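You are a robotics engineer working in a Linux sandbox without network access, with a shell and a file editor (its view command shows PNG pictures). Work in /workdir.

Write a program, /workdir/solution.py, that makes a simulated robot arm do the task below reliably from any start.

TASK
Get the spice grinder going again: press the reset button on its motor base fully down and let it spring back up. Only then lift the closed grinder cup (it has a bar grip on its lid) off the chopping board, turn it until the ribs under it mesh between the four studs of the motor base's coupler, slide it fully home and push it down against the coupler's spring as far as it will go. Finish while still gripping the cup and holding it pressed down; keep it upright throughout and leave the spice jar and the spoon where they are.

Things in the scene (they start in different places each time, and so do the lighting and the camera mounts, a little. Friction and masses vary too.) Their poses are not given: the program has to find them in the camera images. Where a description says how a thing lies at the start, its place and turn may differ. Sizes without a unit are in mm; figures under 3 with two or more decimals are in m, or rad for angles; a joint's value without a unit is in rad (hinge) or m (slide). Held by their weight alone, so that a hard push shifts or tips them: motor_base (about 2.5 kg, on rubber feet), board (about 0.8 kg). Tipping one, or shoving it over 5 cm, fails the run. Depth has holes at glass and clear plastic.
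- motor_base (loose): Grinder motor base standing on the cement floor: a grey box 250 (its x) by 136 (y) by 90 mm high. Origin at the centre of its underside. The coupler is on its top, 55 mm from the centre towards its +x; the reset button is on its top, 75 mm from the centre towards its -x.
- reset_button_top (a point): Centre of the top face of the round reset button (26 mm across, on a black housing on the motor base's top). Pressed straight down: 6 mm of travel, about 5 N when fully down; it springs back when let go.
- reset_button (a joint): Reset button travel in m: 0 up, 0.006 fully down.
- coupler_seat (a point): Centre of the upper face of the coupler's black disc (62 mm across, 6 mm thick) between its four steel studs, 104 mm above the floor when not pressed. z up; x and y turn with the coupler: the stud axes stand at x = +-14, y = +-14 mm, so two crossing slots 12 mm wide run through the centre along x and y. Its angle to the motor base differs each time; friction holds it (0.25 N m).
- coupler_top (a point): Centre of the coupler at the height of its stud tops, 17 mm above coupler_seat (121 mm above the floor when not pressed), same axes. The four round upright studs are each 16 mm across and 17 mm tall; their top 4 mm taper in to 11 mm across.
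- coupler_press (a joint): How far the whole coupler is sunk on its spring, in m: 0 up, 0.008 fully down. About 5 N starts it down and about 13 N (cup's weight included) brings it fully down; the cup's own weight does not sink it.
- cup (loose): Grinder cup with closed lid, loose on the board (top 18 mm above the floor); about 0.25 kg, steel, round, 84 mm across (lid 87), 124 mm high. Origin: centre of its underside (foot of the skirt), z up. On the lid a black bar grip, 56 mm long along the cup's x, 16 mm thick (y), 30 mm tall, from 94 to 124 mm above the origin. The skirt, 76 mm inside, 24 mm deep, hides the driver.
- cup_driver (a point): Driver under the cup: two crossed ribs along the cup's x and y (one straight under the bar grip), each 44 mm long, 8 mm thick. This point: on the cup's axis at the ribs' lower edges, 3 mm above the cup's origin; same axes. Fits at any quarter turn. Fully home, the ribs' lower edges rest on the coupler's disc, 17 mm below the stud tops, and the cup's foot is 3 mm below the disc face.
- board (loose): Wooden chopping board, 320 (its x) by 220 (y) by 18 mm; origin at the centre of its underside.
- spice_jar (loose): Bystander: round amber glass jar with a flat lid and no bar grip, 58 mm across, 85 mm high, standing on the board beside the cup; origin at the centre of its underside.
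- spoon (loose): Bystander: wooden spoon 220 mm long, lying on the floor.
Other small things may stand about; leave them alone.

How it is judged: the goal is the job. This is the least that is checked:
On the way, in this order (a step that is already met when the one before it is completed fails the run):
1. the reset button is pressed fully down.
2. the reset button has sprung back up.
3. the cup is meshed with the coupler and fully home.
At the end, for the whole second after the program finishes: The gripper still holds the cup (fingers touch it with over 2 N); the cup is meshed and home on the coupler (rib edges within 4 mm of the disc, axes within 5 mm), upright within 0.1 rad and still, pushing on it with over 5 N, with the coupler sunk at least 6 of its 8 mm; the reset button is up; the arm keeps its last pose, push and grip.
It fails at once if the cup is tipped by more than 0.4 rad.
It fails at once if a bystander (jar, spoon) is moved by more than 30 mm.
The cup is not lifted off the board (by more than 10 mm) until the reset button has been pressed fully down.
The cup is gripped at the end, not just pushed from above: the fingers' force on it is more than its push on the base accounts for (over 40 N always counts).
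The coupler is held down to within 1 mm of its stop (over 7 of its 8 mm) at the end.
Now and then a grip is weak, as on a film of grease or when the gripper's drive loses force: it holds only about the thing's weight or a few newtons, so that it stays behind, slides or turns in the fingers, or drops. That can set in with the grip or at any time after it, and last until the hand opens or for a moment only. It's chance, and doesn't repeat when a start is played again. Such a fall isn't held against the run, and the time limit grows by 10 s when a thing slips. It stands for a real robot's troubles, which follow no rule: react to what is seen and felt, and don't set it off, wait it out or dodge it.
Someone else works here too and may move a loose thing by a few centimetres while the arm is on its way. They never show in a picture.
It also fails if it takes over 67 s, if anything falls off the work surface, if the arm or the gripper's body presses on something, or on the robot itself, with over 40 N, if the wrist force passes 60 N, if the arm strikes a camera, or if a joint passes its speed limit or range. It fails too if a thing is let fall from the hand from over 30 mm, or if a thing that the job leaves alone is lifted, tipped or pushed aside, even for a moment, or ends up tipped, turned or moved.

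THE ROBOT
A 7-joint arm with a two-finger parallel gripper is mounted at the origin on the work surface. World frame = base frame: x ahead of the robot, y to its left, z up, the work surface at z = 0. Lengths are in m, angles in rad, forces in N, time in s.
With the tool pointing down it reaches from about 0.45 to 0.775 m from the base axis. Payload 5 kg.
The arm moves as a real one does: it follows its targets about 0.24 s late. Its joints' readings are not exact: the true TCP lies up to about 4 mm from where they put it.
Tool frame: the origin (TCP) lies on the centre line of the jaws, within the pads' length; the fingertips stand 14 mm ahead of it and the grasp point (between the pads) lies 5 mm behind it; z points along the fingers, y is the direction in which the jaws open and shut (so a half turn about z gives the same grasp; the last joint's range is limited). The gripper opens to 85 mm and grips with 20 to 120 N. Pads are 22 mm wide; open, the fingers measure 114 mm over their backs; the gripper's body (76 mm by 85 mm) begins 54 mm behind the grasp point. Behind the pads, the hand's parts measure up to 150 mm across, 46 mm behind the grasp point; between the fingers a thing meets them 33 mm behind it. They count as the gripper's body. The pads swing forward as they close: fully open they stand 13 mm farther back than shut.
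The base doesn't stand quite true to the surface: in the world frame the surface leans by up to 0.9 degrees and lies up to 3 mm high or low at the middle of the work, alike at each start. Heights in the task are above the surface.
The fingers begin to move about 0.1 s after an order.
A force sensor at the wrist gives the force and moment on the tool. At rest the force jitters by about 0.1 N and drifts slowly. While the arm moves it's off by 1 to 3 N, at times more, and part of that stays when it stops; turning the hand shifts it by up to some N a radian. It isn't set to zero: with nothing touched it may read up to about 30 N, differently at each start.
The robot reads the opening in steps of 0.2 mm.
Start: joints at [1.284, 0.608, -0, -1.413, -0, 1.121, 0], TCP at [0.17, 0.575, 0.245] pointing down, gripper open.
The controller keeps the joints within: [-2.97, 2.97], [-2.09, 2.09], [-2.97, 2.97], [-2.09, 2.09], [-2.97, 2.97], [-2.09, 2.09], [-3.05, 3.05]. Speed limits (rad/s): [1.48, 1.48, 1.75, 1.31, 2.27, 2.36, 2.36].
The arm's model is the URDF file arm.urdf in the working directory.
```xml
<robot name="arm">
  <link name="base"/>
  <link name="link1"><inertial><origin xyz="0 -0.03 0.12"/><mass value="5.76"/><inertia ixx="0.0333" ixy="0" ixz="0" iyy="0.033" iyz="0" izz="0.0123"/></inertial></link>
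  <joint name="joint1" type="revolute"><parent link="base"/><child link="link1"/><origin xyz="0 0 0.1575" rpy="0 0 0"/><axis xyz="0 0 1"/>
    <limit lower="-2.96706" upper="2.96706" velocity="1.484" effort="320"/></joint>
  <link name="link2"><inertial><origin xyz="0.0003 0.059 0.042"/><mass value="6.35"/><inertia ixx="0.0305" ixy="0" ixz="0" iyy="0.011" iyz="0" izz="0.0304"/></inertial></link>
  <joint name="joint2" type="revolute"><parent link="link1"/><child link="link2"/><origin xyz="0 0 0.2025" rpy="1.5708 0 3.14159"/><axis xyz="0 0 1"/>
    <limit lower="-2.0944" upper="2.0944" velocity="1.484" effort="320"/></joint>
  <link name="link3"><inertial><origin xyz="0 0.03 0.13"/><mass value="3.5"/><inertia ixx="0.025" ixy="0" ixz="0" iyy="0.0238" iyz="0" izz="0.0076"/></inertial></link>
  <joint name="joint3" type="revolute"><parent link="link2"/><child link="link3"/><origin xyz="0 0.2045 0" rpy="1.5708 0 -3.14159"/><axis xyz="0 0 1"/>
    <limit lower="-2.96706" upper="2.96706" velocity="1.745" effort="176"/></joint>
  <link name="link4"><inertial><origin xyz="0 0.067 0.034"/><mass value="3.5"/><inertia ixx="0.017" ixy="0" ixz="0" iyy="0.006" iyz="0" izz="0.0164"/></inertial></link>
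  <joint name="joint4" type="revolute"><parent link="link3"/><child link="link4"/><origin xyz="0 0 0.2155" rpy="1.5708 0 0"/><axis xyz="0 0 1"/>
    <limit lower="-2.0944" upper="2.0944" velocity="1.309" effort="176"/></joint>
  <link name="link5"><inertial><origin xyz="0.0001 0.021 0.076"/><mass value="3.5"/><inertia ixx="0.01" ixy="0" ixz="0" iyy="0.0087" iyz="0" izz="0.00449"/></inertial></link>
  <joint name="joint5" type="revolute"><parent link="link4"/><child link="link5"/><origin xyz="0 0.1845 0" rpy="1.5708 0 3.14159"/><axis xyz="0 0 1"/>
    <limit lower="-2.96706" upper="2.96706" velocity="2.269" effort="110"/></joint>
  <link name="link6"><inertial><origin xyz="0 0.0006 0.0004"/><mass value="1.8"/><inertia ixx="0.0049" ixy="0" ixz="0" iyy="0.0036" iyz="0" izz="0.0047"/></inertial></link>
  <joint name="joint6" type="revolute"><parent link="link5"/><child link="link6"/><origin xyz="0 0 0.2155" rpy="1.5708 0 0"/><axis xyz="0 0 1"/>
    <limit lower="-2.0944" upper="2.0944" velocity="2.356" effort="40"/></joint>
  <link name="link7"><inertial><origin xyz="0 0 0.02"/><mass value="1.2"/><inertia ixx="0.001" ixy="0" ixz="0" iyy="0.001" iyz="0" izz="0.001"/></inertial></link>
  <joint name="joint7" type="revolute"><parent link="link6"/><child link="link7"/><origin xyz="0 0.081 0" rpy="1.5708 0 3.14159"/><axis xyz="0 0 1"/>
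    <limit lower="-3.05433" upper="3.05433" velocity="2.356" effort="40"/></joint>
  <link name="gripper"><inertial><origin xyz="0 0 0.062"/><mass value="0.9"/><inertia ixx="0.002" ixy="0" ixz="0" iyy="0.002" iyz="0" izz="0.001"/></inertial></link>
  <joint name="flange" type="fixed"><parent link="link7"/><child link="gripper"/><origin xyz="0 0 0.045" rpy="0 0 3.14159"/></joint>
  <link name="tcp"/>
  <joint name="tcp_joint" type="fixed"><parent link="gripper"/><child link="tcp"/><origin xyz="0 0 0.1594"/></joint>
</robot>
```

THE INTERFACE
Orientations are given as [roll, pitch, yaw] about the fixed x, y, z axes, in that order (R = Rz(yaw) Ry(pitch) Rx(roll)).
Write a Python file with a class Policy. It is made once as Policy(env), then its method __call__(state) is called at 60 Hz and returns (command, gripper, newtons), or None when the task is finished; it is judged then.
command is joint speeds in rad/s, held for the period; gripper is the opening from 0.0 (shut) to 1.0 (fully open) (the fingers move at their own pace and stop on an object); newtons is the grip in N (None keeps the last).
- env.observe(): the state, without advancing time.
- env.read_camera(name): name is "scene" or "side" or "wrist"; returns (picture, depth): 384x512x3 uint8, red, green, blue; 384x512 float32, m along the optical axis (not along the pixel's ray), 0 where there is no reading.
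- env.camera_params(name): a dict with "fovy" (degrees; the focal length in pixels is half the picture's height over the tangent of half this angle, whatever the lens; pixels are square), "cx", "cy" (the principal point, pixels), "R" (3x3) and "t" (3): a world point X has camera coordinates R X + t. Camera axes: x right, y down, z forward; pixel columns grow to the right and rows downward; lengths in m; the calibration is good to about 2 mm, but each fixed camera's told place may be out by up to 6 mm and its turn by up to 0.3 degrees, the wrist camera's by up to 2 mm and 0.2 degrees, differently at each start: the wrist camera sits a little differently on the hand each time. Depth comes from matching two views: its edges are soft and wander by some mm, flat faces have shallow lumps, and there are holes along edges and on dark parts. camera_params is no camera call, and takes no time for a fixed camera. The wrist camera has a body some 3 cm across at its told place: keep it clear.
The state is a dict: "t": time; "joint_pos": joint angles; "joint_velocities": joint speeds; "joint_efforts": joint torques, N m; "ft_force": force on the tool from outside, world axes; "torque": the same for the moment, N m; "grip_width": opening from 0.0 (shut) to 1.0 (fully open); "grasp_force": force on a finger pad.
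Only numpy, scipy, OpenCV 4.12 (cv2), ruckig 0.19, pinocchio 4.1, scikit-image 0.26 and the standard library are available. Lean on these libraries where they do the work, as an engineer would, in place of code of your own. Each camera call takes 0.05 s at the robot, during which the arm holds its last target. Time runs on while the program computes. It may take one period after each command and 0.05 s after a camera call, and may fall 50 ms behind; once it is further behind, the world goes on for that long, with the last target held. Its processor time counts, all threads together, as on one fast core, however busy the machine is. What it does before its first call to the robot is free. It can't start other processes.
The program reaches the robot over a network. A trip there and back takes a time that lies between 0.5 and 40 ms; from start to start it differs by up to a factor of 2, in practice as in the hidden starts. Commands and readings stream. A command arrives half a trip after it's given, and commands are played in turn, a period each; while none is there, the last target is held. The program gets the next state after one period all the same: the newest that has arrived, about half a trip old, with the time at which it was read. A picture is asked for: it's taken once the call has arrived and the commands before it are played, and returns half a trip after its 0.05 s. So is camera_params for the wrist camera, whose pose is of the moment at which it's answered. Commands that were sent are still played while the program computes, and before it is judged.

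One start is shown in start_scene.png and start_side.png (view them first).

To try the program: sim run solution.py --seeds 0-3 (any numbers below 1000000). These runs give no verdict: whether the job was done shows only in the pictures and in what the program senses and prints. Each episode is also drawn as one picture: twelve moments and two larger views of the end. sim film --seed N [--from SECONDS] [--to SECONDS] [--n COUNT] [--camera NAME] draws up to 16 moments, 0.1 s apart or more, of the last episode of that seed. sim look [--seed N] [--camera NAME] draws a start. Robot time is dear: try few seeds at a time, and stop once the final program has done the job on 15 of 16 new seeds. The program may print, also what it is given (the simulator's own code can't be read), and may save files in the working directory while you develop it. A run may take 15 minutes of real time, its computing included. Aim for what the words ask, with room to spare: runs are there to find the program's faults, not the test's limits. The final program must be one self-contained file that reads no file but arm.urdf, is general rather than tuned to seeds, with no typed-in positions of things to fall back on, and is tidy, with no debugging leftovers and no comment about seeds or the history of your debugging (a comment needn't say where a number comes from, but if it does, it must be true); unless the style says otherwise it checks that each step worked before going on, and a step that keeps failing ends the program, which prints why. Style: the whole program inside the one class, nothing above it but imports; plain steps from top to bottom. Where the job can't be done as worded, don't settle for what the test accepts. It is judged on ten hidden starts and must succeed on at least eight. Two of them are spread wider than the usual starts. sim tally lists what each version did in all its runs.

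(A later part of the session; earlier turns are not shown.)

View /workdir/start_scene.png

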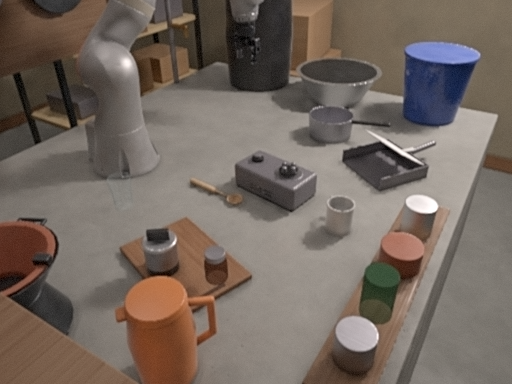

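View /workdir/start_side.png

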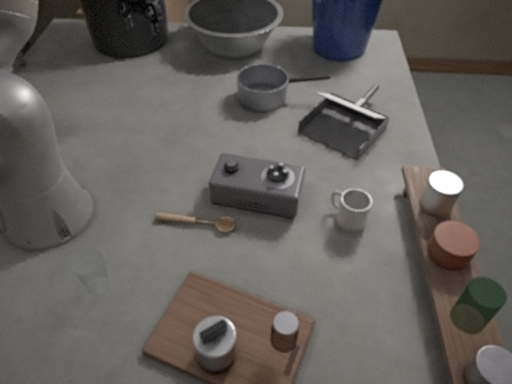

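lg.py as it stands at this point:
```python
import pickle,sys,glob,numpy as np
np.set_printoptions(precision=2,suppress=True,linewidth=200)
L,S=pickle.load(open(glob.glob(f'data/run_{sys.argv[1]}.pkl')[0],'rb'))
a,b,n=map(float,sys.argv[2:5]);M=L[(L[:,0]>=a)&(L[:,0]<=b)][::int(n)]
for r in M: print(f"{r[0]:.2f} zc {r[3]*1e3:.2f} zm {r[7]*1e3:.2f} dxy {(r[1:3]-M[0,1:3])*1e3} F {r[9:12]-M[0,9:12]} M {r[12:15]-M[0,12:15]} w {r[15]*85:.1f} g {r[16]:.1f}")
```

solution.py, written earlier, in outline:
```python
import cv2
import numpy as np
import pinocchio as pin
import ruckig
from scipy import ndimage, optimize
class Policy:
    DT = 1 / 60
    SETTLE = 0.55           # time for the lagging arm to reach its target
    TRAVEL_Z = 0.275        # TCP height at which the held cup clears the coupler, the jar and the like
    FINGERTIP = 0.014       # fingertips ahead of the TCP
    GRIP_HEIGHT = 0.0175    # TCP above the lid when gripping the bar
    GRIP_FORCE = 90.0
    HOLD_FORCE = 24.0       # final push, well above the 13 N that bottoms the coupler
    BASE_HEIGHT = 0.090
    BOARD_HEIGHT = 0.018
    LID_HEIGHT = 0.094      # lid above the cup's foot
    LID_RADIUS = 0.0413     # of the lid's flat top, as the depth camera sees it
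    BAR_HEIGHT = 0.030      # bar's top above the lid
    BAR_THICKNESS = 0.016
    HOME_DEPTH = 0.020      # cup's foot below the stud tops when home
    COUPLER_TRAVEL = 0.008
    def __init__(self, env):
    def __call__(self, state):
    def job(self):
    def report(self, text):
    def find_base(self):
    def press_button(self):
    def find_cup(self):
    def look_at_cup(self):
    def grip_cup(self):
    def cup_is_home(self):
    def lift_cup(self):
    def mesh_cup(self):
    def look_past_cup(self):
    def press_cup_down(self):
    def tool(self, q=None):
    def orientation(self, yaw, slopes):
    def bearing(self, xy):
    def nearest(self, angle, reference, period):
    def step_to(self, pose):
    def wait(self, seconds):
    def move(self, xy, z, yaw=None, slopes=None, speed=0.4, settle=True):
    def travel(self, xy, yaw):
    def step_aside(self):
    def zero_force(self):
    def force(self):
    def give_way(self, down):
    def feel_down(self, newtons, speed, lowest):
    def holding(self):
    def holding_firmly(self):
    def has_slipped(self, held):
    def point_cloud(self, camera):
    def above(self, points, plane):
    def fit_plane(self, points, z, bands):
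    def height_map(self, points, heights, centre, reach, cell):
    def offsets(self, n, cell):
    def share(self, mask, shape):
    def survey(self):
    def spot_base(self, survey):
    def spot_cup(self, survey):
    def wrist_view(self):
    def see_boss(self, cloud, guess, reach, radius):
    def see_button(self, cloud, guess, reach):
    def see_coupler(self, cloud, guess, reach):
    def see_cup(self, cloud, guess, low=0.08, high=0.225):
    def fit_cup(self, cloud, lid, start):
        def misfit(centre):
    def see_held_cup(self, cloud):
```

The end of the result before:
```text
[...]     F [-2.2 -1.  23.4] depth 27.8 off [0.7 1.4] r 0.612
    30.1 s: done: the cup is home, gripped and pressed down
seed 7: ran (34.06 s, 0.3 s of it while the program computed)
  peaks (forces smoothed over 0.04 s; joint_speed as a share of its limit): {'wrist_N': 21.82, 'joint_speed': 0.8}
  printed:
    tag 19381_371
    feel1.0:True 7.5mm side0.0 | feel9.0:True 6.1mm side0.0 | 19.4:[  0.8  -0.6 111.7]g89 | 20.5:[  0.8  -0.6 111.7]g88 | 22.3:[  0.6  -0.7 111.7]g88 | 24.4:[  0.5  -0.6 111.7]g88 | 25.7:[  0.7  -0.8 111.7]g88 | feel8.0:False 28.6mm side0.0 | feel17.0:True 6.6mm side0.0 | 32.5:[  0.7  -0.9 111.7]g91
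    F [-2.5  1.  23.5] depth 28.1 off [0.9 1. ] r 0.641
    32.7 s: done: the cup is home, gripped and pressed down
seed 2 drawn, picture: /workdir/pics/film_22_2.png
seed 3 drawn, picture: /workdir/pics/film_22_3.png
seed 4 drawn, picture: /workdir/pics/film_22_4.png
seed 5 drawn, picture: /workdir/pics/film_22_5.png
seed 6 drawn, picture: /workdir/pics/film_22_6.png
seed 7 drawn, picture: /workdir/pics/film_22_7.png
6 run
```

```bash
cd /workdir; python3 lg.py 19334_311 19 28 6 | cut -c1-140; python3 - <<'E'
import pickle,numpy as np
from solution import Policy
import pinocchio as pin
L,S=pickle.load(open('data/run_19381_371.pkl','rb'))
np.set_printoptions(precision=3,suppress=True)
for r in L[:1650:30]: print(r[0].round(1),r[1:5],np.hypot(*r[1:3]).round(3),r[5:8])
E
```

View /workdir/pics/film_22_5.png

```text
19.00 zc 127.61 zm 127.84 dxy [0. 0.] F [0. 0. 0.] M [0. 0. 0.] w 14.4 g 88.9
19.10 zc 127.61 zm 127.83 dxy [0. 0.] F [0.02 0.09 0.02] M [-0.01  0.    0.  ] w 14.4 g 88.9
19.20 zc 127.61 zm 127.84 dxy [0. 0.] F [-0.04  0.09  0.05] M [-0.01 -0.    0.  ] w 14.4 g 88.9
19.36 zc 128.01 zm 127.81 dxy [0. 0.] F [-0.08  0.09  0.02] M [-0.01  0.01  0.  ] w 14.4 g 88.9
19.46 zc 131.42 zm 127.88 dxy [0. 0.] F [ 0.69  0.26 -3.63] M [ 0.05 -0.12  0.01] w 14.4 g 88.8
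19.56 zc 136.56 zm 128.49 dxy [0. 0.] F [-0.16 -0.02 -7.41] M [-0.01  0.03  0.01] w 14.4 g 88.2
19.66 zc 139.39 zm 131.07 dxy [0. 0.] F [-0.13  0.44 -7.05] M [0.01 0.02 0.01] w 14.4 g 88.2
19.76 zc 139.61 zm 134.37 dxy [0. 0.] F [-0.18  0.3  -6.67] M [0.01 0.03 0.  ] w 14.4 g 88.2
19.86 zc 139.61 zm 136.82 dxy [0. 0.] F [-0.38  0.1  -6.49] M [-0.    0.03  0.01] w 14.4 g 88.2
19.96 zc 139.61 zm 138.20 dxy [0. 0.] F [-0.51 -0.16 -6.87] M [-0.01  0.03  0.02] w 14.4 g 88.2
20.06 zc 139.61 zm 138.88 dxy [0. 0.] F [-0.4  -0.07 -7.06] M [-0.01  0.02  0.02] w 14.4 g 88.2
20.16 zc 139.61 zm 139.18 dxy [0. 0.] F [-0.38 -0.11 -6.93] M [-0.    0.03  0.01] w 14.4 g 88.2
20.26 zc 139.61 zm 139.34 dxy [0. 0.] F [-0.45 -0.03 -6.92] M [-0.    0.03  0.02] w 14.4 g 88.2
20.41 zc 139.81 zm 139.42 dxy [0. 0.] F [-0.4   0.08 -7.01] M [-0.01  0.04  0.02] w 14.4 g 88.2
20.51 zc 142.80 zm 139.48 dxy [0. 0.] F [-0.33  0.04 -7.18] M [-0.01  0.03  0.02] w 14.4 g 88.2
20.61 zc 150.89 zm 140.27 dxy [0. 0.] F [-0.12  0.3  -6.35] M [-0.01  0.04  0.02] w 15.6 g 19.5
20.71 zc 164.21 zm 143.27 dxy [0. 0.] F [-0.5  -0.52 -8.19] M [-0.01  0.03  0.03] w 13.8 g 92.6
20.81 zc 181.17 zm 149.97 dxy [0. 0.] F [-0.91 -0.   -8.22] M [-0.01  0.05  0.02] w 13.8 g 92.6
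20.91 zc 198.67 zm 160.81 dxy [0. 0.] F [-0.27 -0.36 -7.29] M [-0.    0.04  0.  ] w 13.8 g 92.6
21.01 zc 216.17 zm 174.84 dxy [0. 0.] F [ 0.08 -0.13 -7.03] M [-0.01  0.02  0.01] w 13.8 g 92.6
21.11 zc 233.67 zm 190.65 dxy [0. 0.] F [-0.01  0.37 -6.31] M [0.   0.03 0.01] w 13.8 g 92.6
21.21 zc 250.61 zm 207.32 dxy [0. 0.] F [ 0.09 -0.04 -6.54] M [0.   0.02 0.01] w 13.8 g 92.6
21.31 zc 263.86 zm 224.35 dxy [0. 0.] F [ 0.62  0.67 -6.27] M [0.01 0.03 0.01] w 13.8 g 92.6
21.41 zc 271.88 zm 240.50 dxy [0. 0.] F [ 0.16  0.42 -5.53] M [0.02 0.04 0.01] w 13.8 g 92.6
21.51 zc 274.80 zm 254.03 dxy [0. 0.] F [-0.56  0.05 -6.31] M [-0.    0.04  0.01] w 13.8 g 92.6
21.61 zc 275.00 zm 263.70 dxy [0. 0.] F [-0.71 -0.1  -5.61] M [-0.    0.03  0.01] w 13.8 g 92.6
21.71 zc 275.00 zm 269.35 dxy [0. 0.] F [-0.45  0.12 -6.42] M [0.01 0.04 0.01] w 13.8 g 92.6
21.81 zc 275.00 zm 272.24 dxy [0. 0.] F [-0.12  0.35 -6.55] M [0.01 0.04 0.01] w 13.8 g 92.6
21.91 zc 275.00 zm 273.64 dxy [0. 0.] F [-0.27  0.2  -6.81] M [0.   0.03 0.01] w 13.8 g 92.6
22.01 zc 275.00 zm 274.33 dxy [0. 0.] F [-0.2   0.06 -6.94] M [-0.    0.03  0.01] w 13.8 g 92.6
22.11 zc 275.00 zm 274.61 dxy [0. 0.] F [-0.17  0.25 -7.05] M [-0.01  0.03  0.02] w 13.8 g 92.6
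22.26 zc 274.59 zm 274.78 dxy [0. 0.] F [-0.23  0.2  -6.95] M [0.   0.03 0.01] w 13.8 g 92.6
22.36 zc 270.83 zm 274.72 dxy [0. 0.] F [-0.23  0.27 -6.85] M [0.   0.03 0.  ] w 13.8 g 92.6
22.46 zc 261.86 zm 273.75 dxy [0. 0.] F [-0.15  0.07 -6.18] M [0.   0.03 0.01] w 13.8 g 92.6
22.56 zc 247.73 zm 270.19 dxy [0. 0.] F [-0.13 -0.43 -5.89] M [-0.    0.04  0.02] w 13.8 g 92.6
22.66 zc 230.52 zm 262.75 dxy [0. 0.] F [-0.26  0.28 -5.66] M [-0.    0.04  0.01] w 13.8 g 92.6
22.76 zc 213.02 zm 251.30 dxy [0. 0.] F [ 0.24 -0.08 -5.77] M [0.02 0.04 0.01] w 13.8 g 92.6
22.86 zc 195.52 zm 236.87 dxy [0. 0.] F [-0.34  0.24 -6.69] M [-0.    0.02  0.01] w 13.8 g 92.6
22.96 zc 178.02 zm 220.86 dxy [0. 0.] F [-0.56  0.83 -6.9 ] M [0.02 0.05 0.01] w 13.8 g 92.6
23.06 zc 161.02 zm 204.05 dxy [0. 0.] F [ 0.16  0.23 -7.38] M [-0.    0.03  0.02] w 13.8 g 92.6
23.16 zc 147.57 zm 186.98 dxy [0. 0.] F [-1.2   0.2  -7.16] M [0.01 0.04 0.02] w 13.8 g 92.6
23.26 zc 139.35 zm 170.72 dxy [0. 0.] F [-1.17  0.25 -7.41] M [0.01 0.04 0.02] w 13.8 g 92.6
23.36 zc 136.25 zm 157.06 dxy [0. 0.] F [-0.25 -0.19 -7.44] M [0.02 0.03 0.01] w 13.8 g 92.6
23.46 zc 136.02 zm 147.27 dxy [0. 0.] F [-0.31  0.32 -7.81] M [0.01 0.05 0.01] w 13.8 g 92.6
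23.56 zc 136.02 zm 141.49 dxy [0. 0.] F [-0.66  0.16 -7.7 ] M [-0.01  0.03  0.01] w 13.8 g 92.6
23.66 zc 136.02 zm 138.53 dxy [0. 0.] F [-0.48  0.03 -7.49] M [-0.    0.04  0.02] w 13.8 g 92.6
23.76 zc 136.02 zm 137.11 dxy [0. 0.] F [-0.42 -0.15 -7.13] M [-0.01  0.04  0.02] w 13.8 g 92.6
23.86 zc 136.02 zm 136.45 dxy [0. 0.] F [-0.43 -0.1  -6.94] M [-0.01  0.04  0.01] w 13.8 g 92.6
23.96 zc 136.02 zm 136.13 dxy [0. 0.] F [-0.43 -0.18 -6.61] M [-0.03  0.04  0.02] w 13.8 g 92.6
24.06 zc 135.62 zm 136.00 dxy [0. 0.] F [-0.24 -0.11 -6.97] M [-0.02  0.04  0.02] w 13.8 g 92.6
24.16 zc 135.02 zm 135.84 dxy [0. 0.] F [-0.41 -0.29 -6.81] M [-0.01  0.04  0.01] w 13.8 g 92.6
24.26 zc 134.42 zm 135.53 dxy [0. 0.] F [-0.35 -0.13 -6.8 ] M [-0.01  0.03  0.01] w 13.8 g 92.6
24.36 zc 133.82 zm 135.07 dxy [0. 0.] F [-0.47 -0.12 -6.91] M [-0.01  0.05  0.02] w 13.8 g 92.6
24.46 zc 133.22 zm 134.54 dxy [0. 0.] F [-0.33 -0.02 -6.91] M [-0.    0.04  0.01] w 13.8 g 92.6
24.56 zc 132.62 zm 133.97 dxy [0. 0.] F [-0.41 -0.1  -6.94] M [-0.01  0.04  0.01] w 13.8 g 92.6
24.66 zc 132.02 zm 133.36 dxy [0. 0.] F [-0.44  0.01 -7.01] M [-0.01  0.05  0.02] w 13.8 g 92.6
24.76 zc 131.42 zm 132.79 dxy [0. 0.] F [-0.4  -0.   -7.03] M [-0.01  0.04  0.02] w 13.8 g 92.6
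24.86 zc 132.02 zm 132.38 dxy [0. 0.] F [-0.33 -2.06  0.63] M [-0.37  0.13  0.04] w 13.8 g 93.9
24.96 zc 132.02 zm 132.14 dxy [0. 0.] F [-0.1   0.1  -4.54] M [-0.    0.03  0.01] w 17.5 g 0.0
25.06 zc 132.02 zm 131.98 dxy [0. 0.] F [-0.32  0.08 -4.32] M [-0.01  0.04  0.01] w 32.1 g 0.0
25.16 zc 132.02 zm 131.98 dxy [0. 0.] F [-0.19 -0.13 -4.19] M [-0.    0.04  0.01] w 46.9 g 0.0
25.26 zc 132.02 zm 131.99 dxy [0. 0.] F [-0.19  0.1  -4.28] M [-0.01  0.03  0.01] w 61.7 g 0.0
25.36 zc 132.02 zm 132.03 dxy [0. 0.] F [-0.13  0.04 -4.2 ] M [-0.01  0.04  0.01] w 75.5 g 0.0
25.46 zc 132.02 zm 132.01 dxy [0. 0.] F [-0.36  0.07 -4.19] M [-0.01  0.04  0.01] w 85.0 g 0.0
25.62 zc 131.93 zm 132.02 dxy [ 0.01 -0.02] F [-0.38 -0.04 -4.21] M [-0.01  0.04  0.01] w 85.0 g 0.0
25.72 zc 130.11 zm 131.99 dxy [ 0.18 -0.4 ] F [-0.15 -0.05 -4.08] M [-0.01  0.03  0.01] w 85.0 g 0.0
25.82 zc 127.80 zm 131.59 dxy [ 0.4  -0.88] F [-0.49  0.04 -4.02] M [-0.01  0.05  0.01] w 85.0 g 0.0
25.92 zc 127.50 zm 130.29 dxy [ 0.43 -0.94] F [-0.46  0.03 -4.21] M [-0.    0.04  0.02] w 85.0 g 0.0
26.02 zc 127.50 zm 129.01 dxy [ 0.43 -0.94] F [-0.21  0.11 -4.23] M [0.   0.04 0.01] w 85.0 g 0.0
26.12 zc 127.50 zm 128.26 dxy [ 0.43 -0.94] F [-0.26  0.01 -4.11] M [0.01 0.03 0.02] w 85.0 g 0.0
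26.22 zc 127.50 zm 127.84 dxy [ 0.43 -0.94] F [-0.11  0.21 -3.96] M [0.01 0.04 0.01] w 85.0 g 0.0
26.32 zc 127.50 zm 127.68 dxy [ 0.43 -0.94] F [-0.2   0.08 -4.24] M [0.   0.04 0.01] w 85.0 g 0.0
26.42 zc 127.50 zm 127.60 dxy [ 0.43 -0.94] F [-0.07  0.16 -4.29] M [0.   0.04 0.01] w 85.0 g 0.0
26.57 zc 127.50 zm 127.54 dxy [ 0.43 -0.94] F [-0.11  0.11 -3.98] M [-0.    0.02  0.01] w 85.0 g 0.0
26.67 zc 127.50 zm 127.51 dxy [ 0.43 -0.94] F [-0.13  0.18 -4.15] M [0.01 0.04 0.01] w 85.0 g 0.0
26.77 zc 127.50 zm 127.51 dxy [ 0.43 -0.94] F [-0.09  0.16 -4.13] M [0.01 0.03 0.01] w 85.0 g 0.0
26.87 zc 127.50 zm 127.51 dxy [ 0.43 -0.94] F [-0.11  0.12 -4.15] M [0.01 0.03 0.01] w 72.9 g 0.0
26.97 zc 127.50 zm 127.52 dxy [ 0.43 -0.94] F [-0.21  0.1  -4.19] M [0.01 0.04 0.01] w 58.7 g 0.0
27.07 zc 127.50 zm 127.52 dxy [ 0.43 -0.94] F [-0.21  0.02 -4.16] M [0.   0.03 0.01] w 43.8 g 0.0
27.17 zc 127.50 zm 127.51 dxy [ 0.43 -0.94] F [-0.27  0.08 -4.17] M [0.01 0.03 0.02] w 28.0 g 0.0
27.27 zc 127.50 zm 127.68 dxy [ 0.43 -0.94] F [ 1.13  0.62 -2.79] M [ 0.11 -0.18  0.01] w 14.4 g 87.7
27.37 zc 127.50 zm 127.70 dxy [ 0.43 -0.94] F [ 0.42  0.41 -1.15] M [-0.01 -0.07  0.01] w 14.4 g 88.5
27.47 zc 127.50 zm 127.69 dxy [ 0.43 -0.94] F [ 0.39  0.32 -1.02] M [ 0.   -0.07  0.02] w 14.4 g 88.5
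27.57 zc 127.50 zm 127.69 dxy [ 0.43 -0.94] F [ 0.5   0.43 -0.96] M [-0.01 -0.06  0.02] w 14.4 g 88.5
27.67 zc 127.51 zm 127.67 dxy [ 0.43 -0.94] F [ 0.36  0.36 -1.  ] M [-0.01 -0.06  0.02] w 14.4 g 88.5
27.82 zc 128.62 zm 127.70 dxy [ 0.43 -0.94] F [ 0.4   0.41 -1.27] M [-0.01 -0.06  0.02] w 14.4 g 88.5
27.93 zc 133.05 zm 127.81 dxy [ 0.43 -0.94] F [-0.17  0.3  -7.31] M [0.01 0.04 0.02] w 14.4 g 87.8
0.0 [0.17  0.575 0.245 1.284] 0.6 [0.17  0.575 0.245]
0.8 [0.17  0.575 0.275 1.284] 0.6 [0.17  0.576 0.262]
1.3 [0.288 0.524 0.275 1.078] 0.598 [0.203 0.564 0.275]
1.8 [0.476 0.357 0.275 0.673] 0.595 [0.391 0.451 0.275]
2.3 [0.578 0.128 0.275 0.268] 0.592 [0.539 0.249 0.275]
2.8 [ 0.577 -0.12   0.275 -0.136] 0.589 [0.591 0.005 0.275]
3.3 [ 0.555 -0.195  0.275 -0.262] 0.588 [ 0.561 -0.178  0.275]
3.9 [ 0.555 -0.195  0.275 -0.262] 0.588 [ 0.555 -0.195  0.275]
4.4 [ 0.489 -0.182  0.203 -0.262] 0.521 [ 0.527 -0.19   0.243]
4.9 [ 0.483 -0.18   0.196 -0.262] 0.515 [ 0.485 -0.181  0.198]
5.4 [ 0.483 -0.18   0.188 -0.262] 0.515 [ 0.483 -0.18   0.196]
5.9 [ 0.482 -0.179  0.137 -0.262] 0.514 [ 0.482 -0.18   0.159]
6.4 [ 0.482 -0.179  0.135 -0.262] 0.514 [ 0.482 -0.179  0.136]
6.9 [ 0.482 -0.179  0.134 -0.262] 0.514 [ 0.482 -0.179  0.135]
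7.4 [ 0.482 -0.179  0.129 -0.262] 0.514 [ 0.482 -0.179  0.131]
7.9 [ 0.482 -0.179  0.126 -0.262] 0.514 [ 0.482 -0.179  0.127]
8.4 [ 0.482 -0.179  0.124 -0.262] 0.514 [ 0.482 -0.179  0.126]
8.9 [ 0.482 -0.179  0.122 -0.262] 0.514 [ 0.482 -0.179  0.124]
9.4 [ 0.482 -0.179  0.121 -0.262] 0.514 [ 0.482 -0.179  0.122]
9.9 [ 0.482 -0.179  0.145 -0.262] 0.514 [ 0.482 -0.179  0.126]
10.4 [ 0.482 -0.179  0.196 -0.262] 0.514 [ 0.482 -0.179  0.177]
10.9 [ 0.482 -0.179  0.196 -0.262] 0.514 [ 0.482 -0.179  0.196]
11.5 [ 0.482 -0.179  0.23  -0.262] 0.514 [ 0.482 -0.179  0.201]
12.0 [ 0.482 -0.178  0.275 -0.26 ] 0.514 [ 0.482 -0.179  0.265]
12.5 [ 0.554 -0.03   0.275  0.004] 0.555 [ 0.514 -0.127  0.275]
13.0 [0.571 0.217 0.275 0.374] 0.611 [0.576 0.09  0.275]
13.5 [0.56  0.275 0.275 0.456] 0.624 [0.563 0.262 0.275]
14.0 [0.56  0.275 0.275 0.452] 0.624 [0.56  0.275 0.275]
14.5 [0.561 0.274 0.254 0.166] 0.624 [0.56  0.275 0.266]
15.0 [ 0.561  0.273  0.227 -0.209] 0.624 [0.561 0.274 0.24 ]
15.5 [ 0.562  0.272  0.199 -0.584] 0.624 [0.562 0.273 0.213]
16.0 [ 0.563  0.271  0.173 -0.944] 0.624 [0.562 0.271 0.186]
16.5 [ 0.563  0.271  0.169 -1.002] 0.625 [0.563 0.271 0.17 ]
17.1 [ 0.563  0.271  0.167 -1.002] 0.625 [0.563 0.271 0.169]
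17.6 [ 0.564  0.27   0.129 -1.01 ] 0.626 [0.564 0.27  0.143]
18.1 [ 0.564  0.27   0.129 -1.01 ] 0.626 [0.564 0.27  0.129]
18.6 [ 0.564  0.27   0.129 -1.01 ] 0.626 [0.564 0.27  0.129]
19.1 [ 0.564  0.27   0.129 -1.01 ] 0.626 [0.564 0.27  0.129]
19.7 [ 0.564  0.27   0.136 -1.01 ] 0.626 [0.564 0.27  0.129]
20.2 [ 0.564  0.27   0.141 -1.01 ] 0.626 [0.564 0.27  0.14 ]
20.7 [ 0.564  0.27   0.149 -1.01 ] 0.626 [0.564 0.27  0.141]
21.2 [ 0.564  0.27   0.229 -1.01 ] 0.626 [0.565 0.27  0.186]
21.7 [ 0.564  0.27   0.275 -1.01 ] 0.626 [0.565 0.27  0.262]
22.2 [ 0.564  0.27   0.275 -1.01 ] 0.626 [0.564 0.27  0.275]
22.8 [ 0.593  0.157  0.275 -0.735] 0.614 [0.573 0.244 0.275]
23.3 [ 0.578 -0.097  0.275 -0.111] 0.586 [0.6   0.044 0.275]
23.8 [ 0.524 -0.226  0.275  0.241] 0.571 [ 0.551 -0.174  0.275]
24.3 [ 0.524 -0.226  0.275  0.241] 0.571 [ 0.525 -0.225  0.275]
24.8 [ 0.582 -0.213  0.266  0.246] 0.62 [ 0.539 -0.223  0.273]
25.3 [ 0.607 -0.206  0.262  0.248] 0.641 [ 0.602 -0.208  0.263]
25.9 [ 0.607 -0.206  0.262  0.248] 0.641 [ 0.607 -0.206  0.262]
26.4 [ 0.607 -0.206  0.242  0.248] 0.641 [ 0.607 -0.206  0.254]
26.9 [ 0.607 -0.206  0.237  0.248] 0.641 [ 0.607 -0.206  0.24 ]
27.4 [ 0.607 -0.206  0.231  0.248] 0.641 [ 0.607 -0.206  0.234]
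27.9 [ 0.607 -0.206  0.225  0.248] 0.641 [ 0.607 -0.206  0.228]
```

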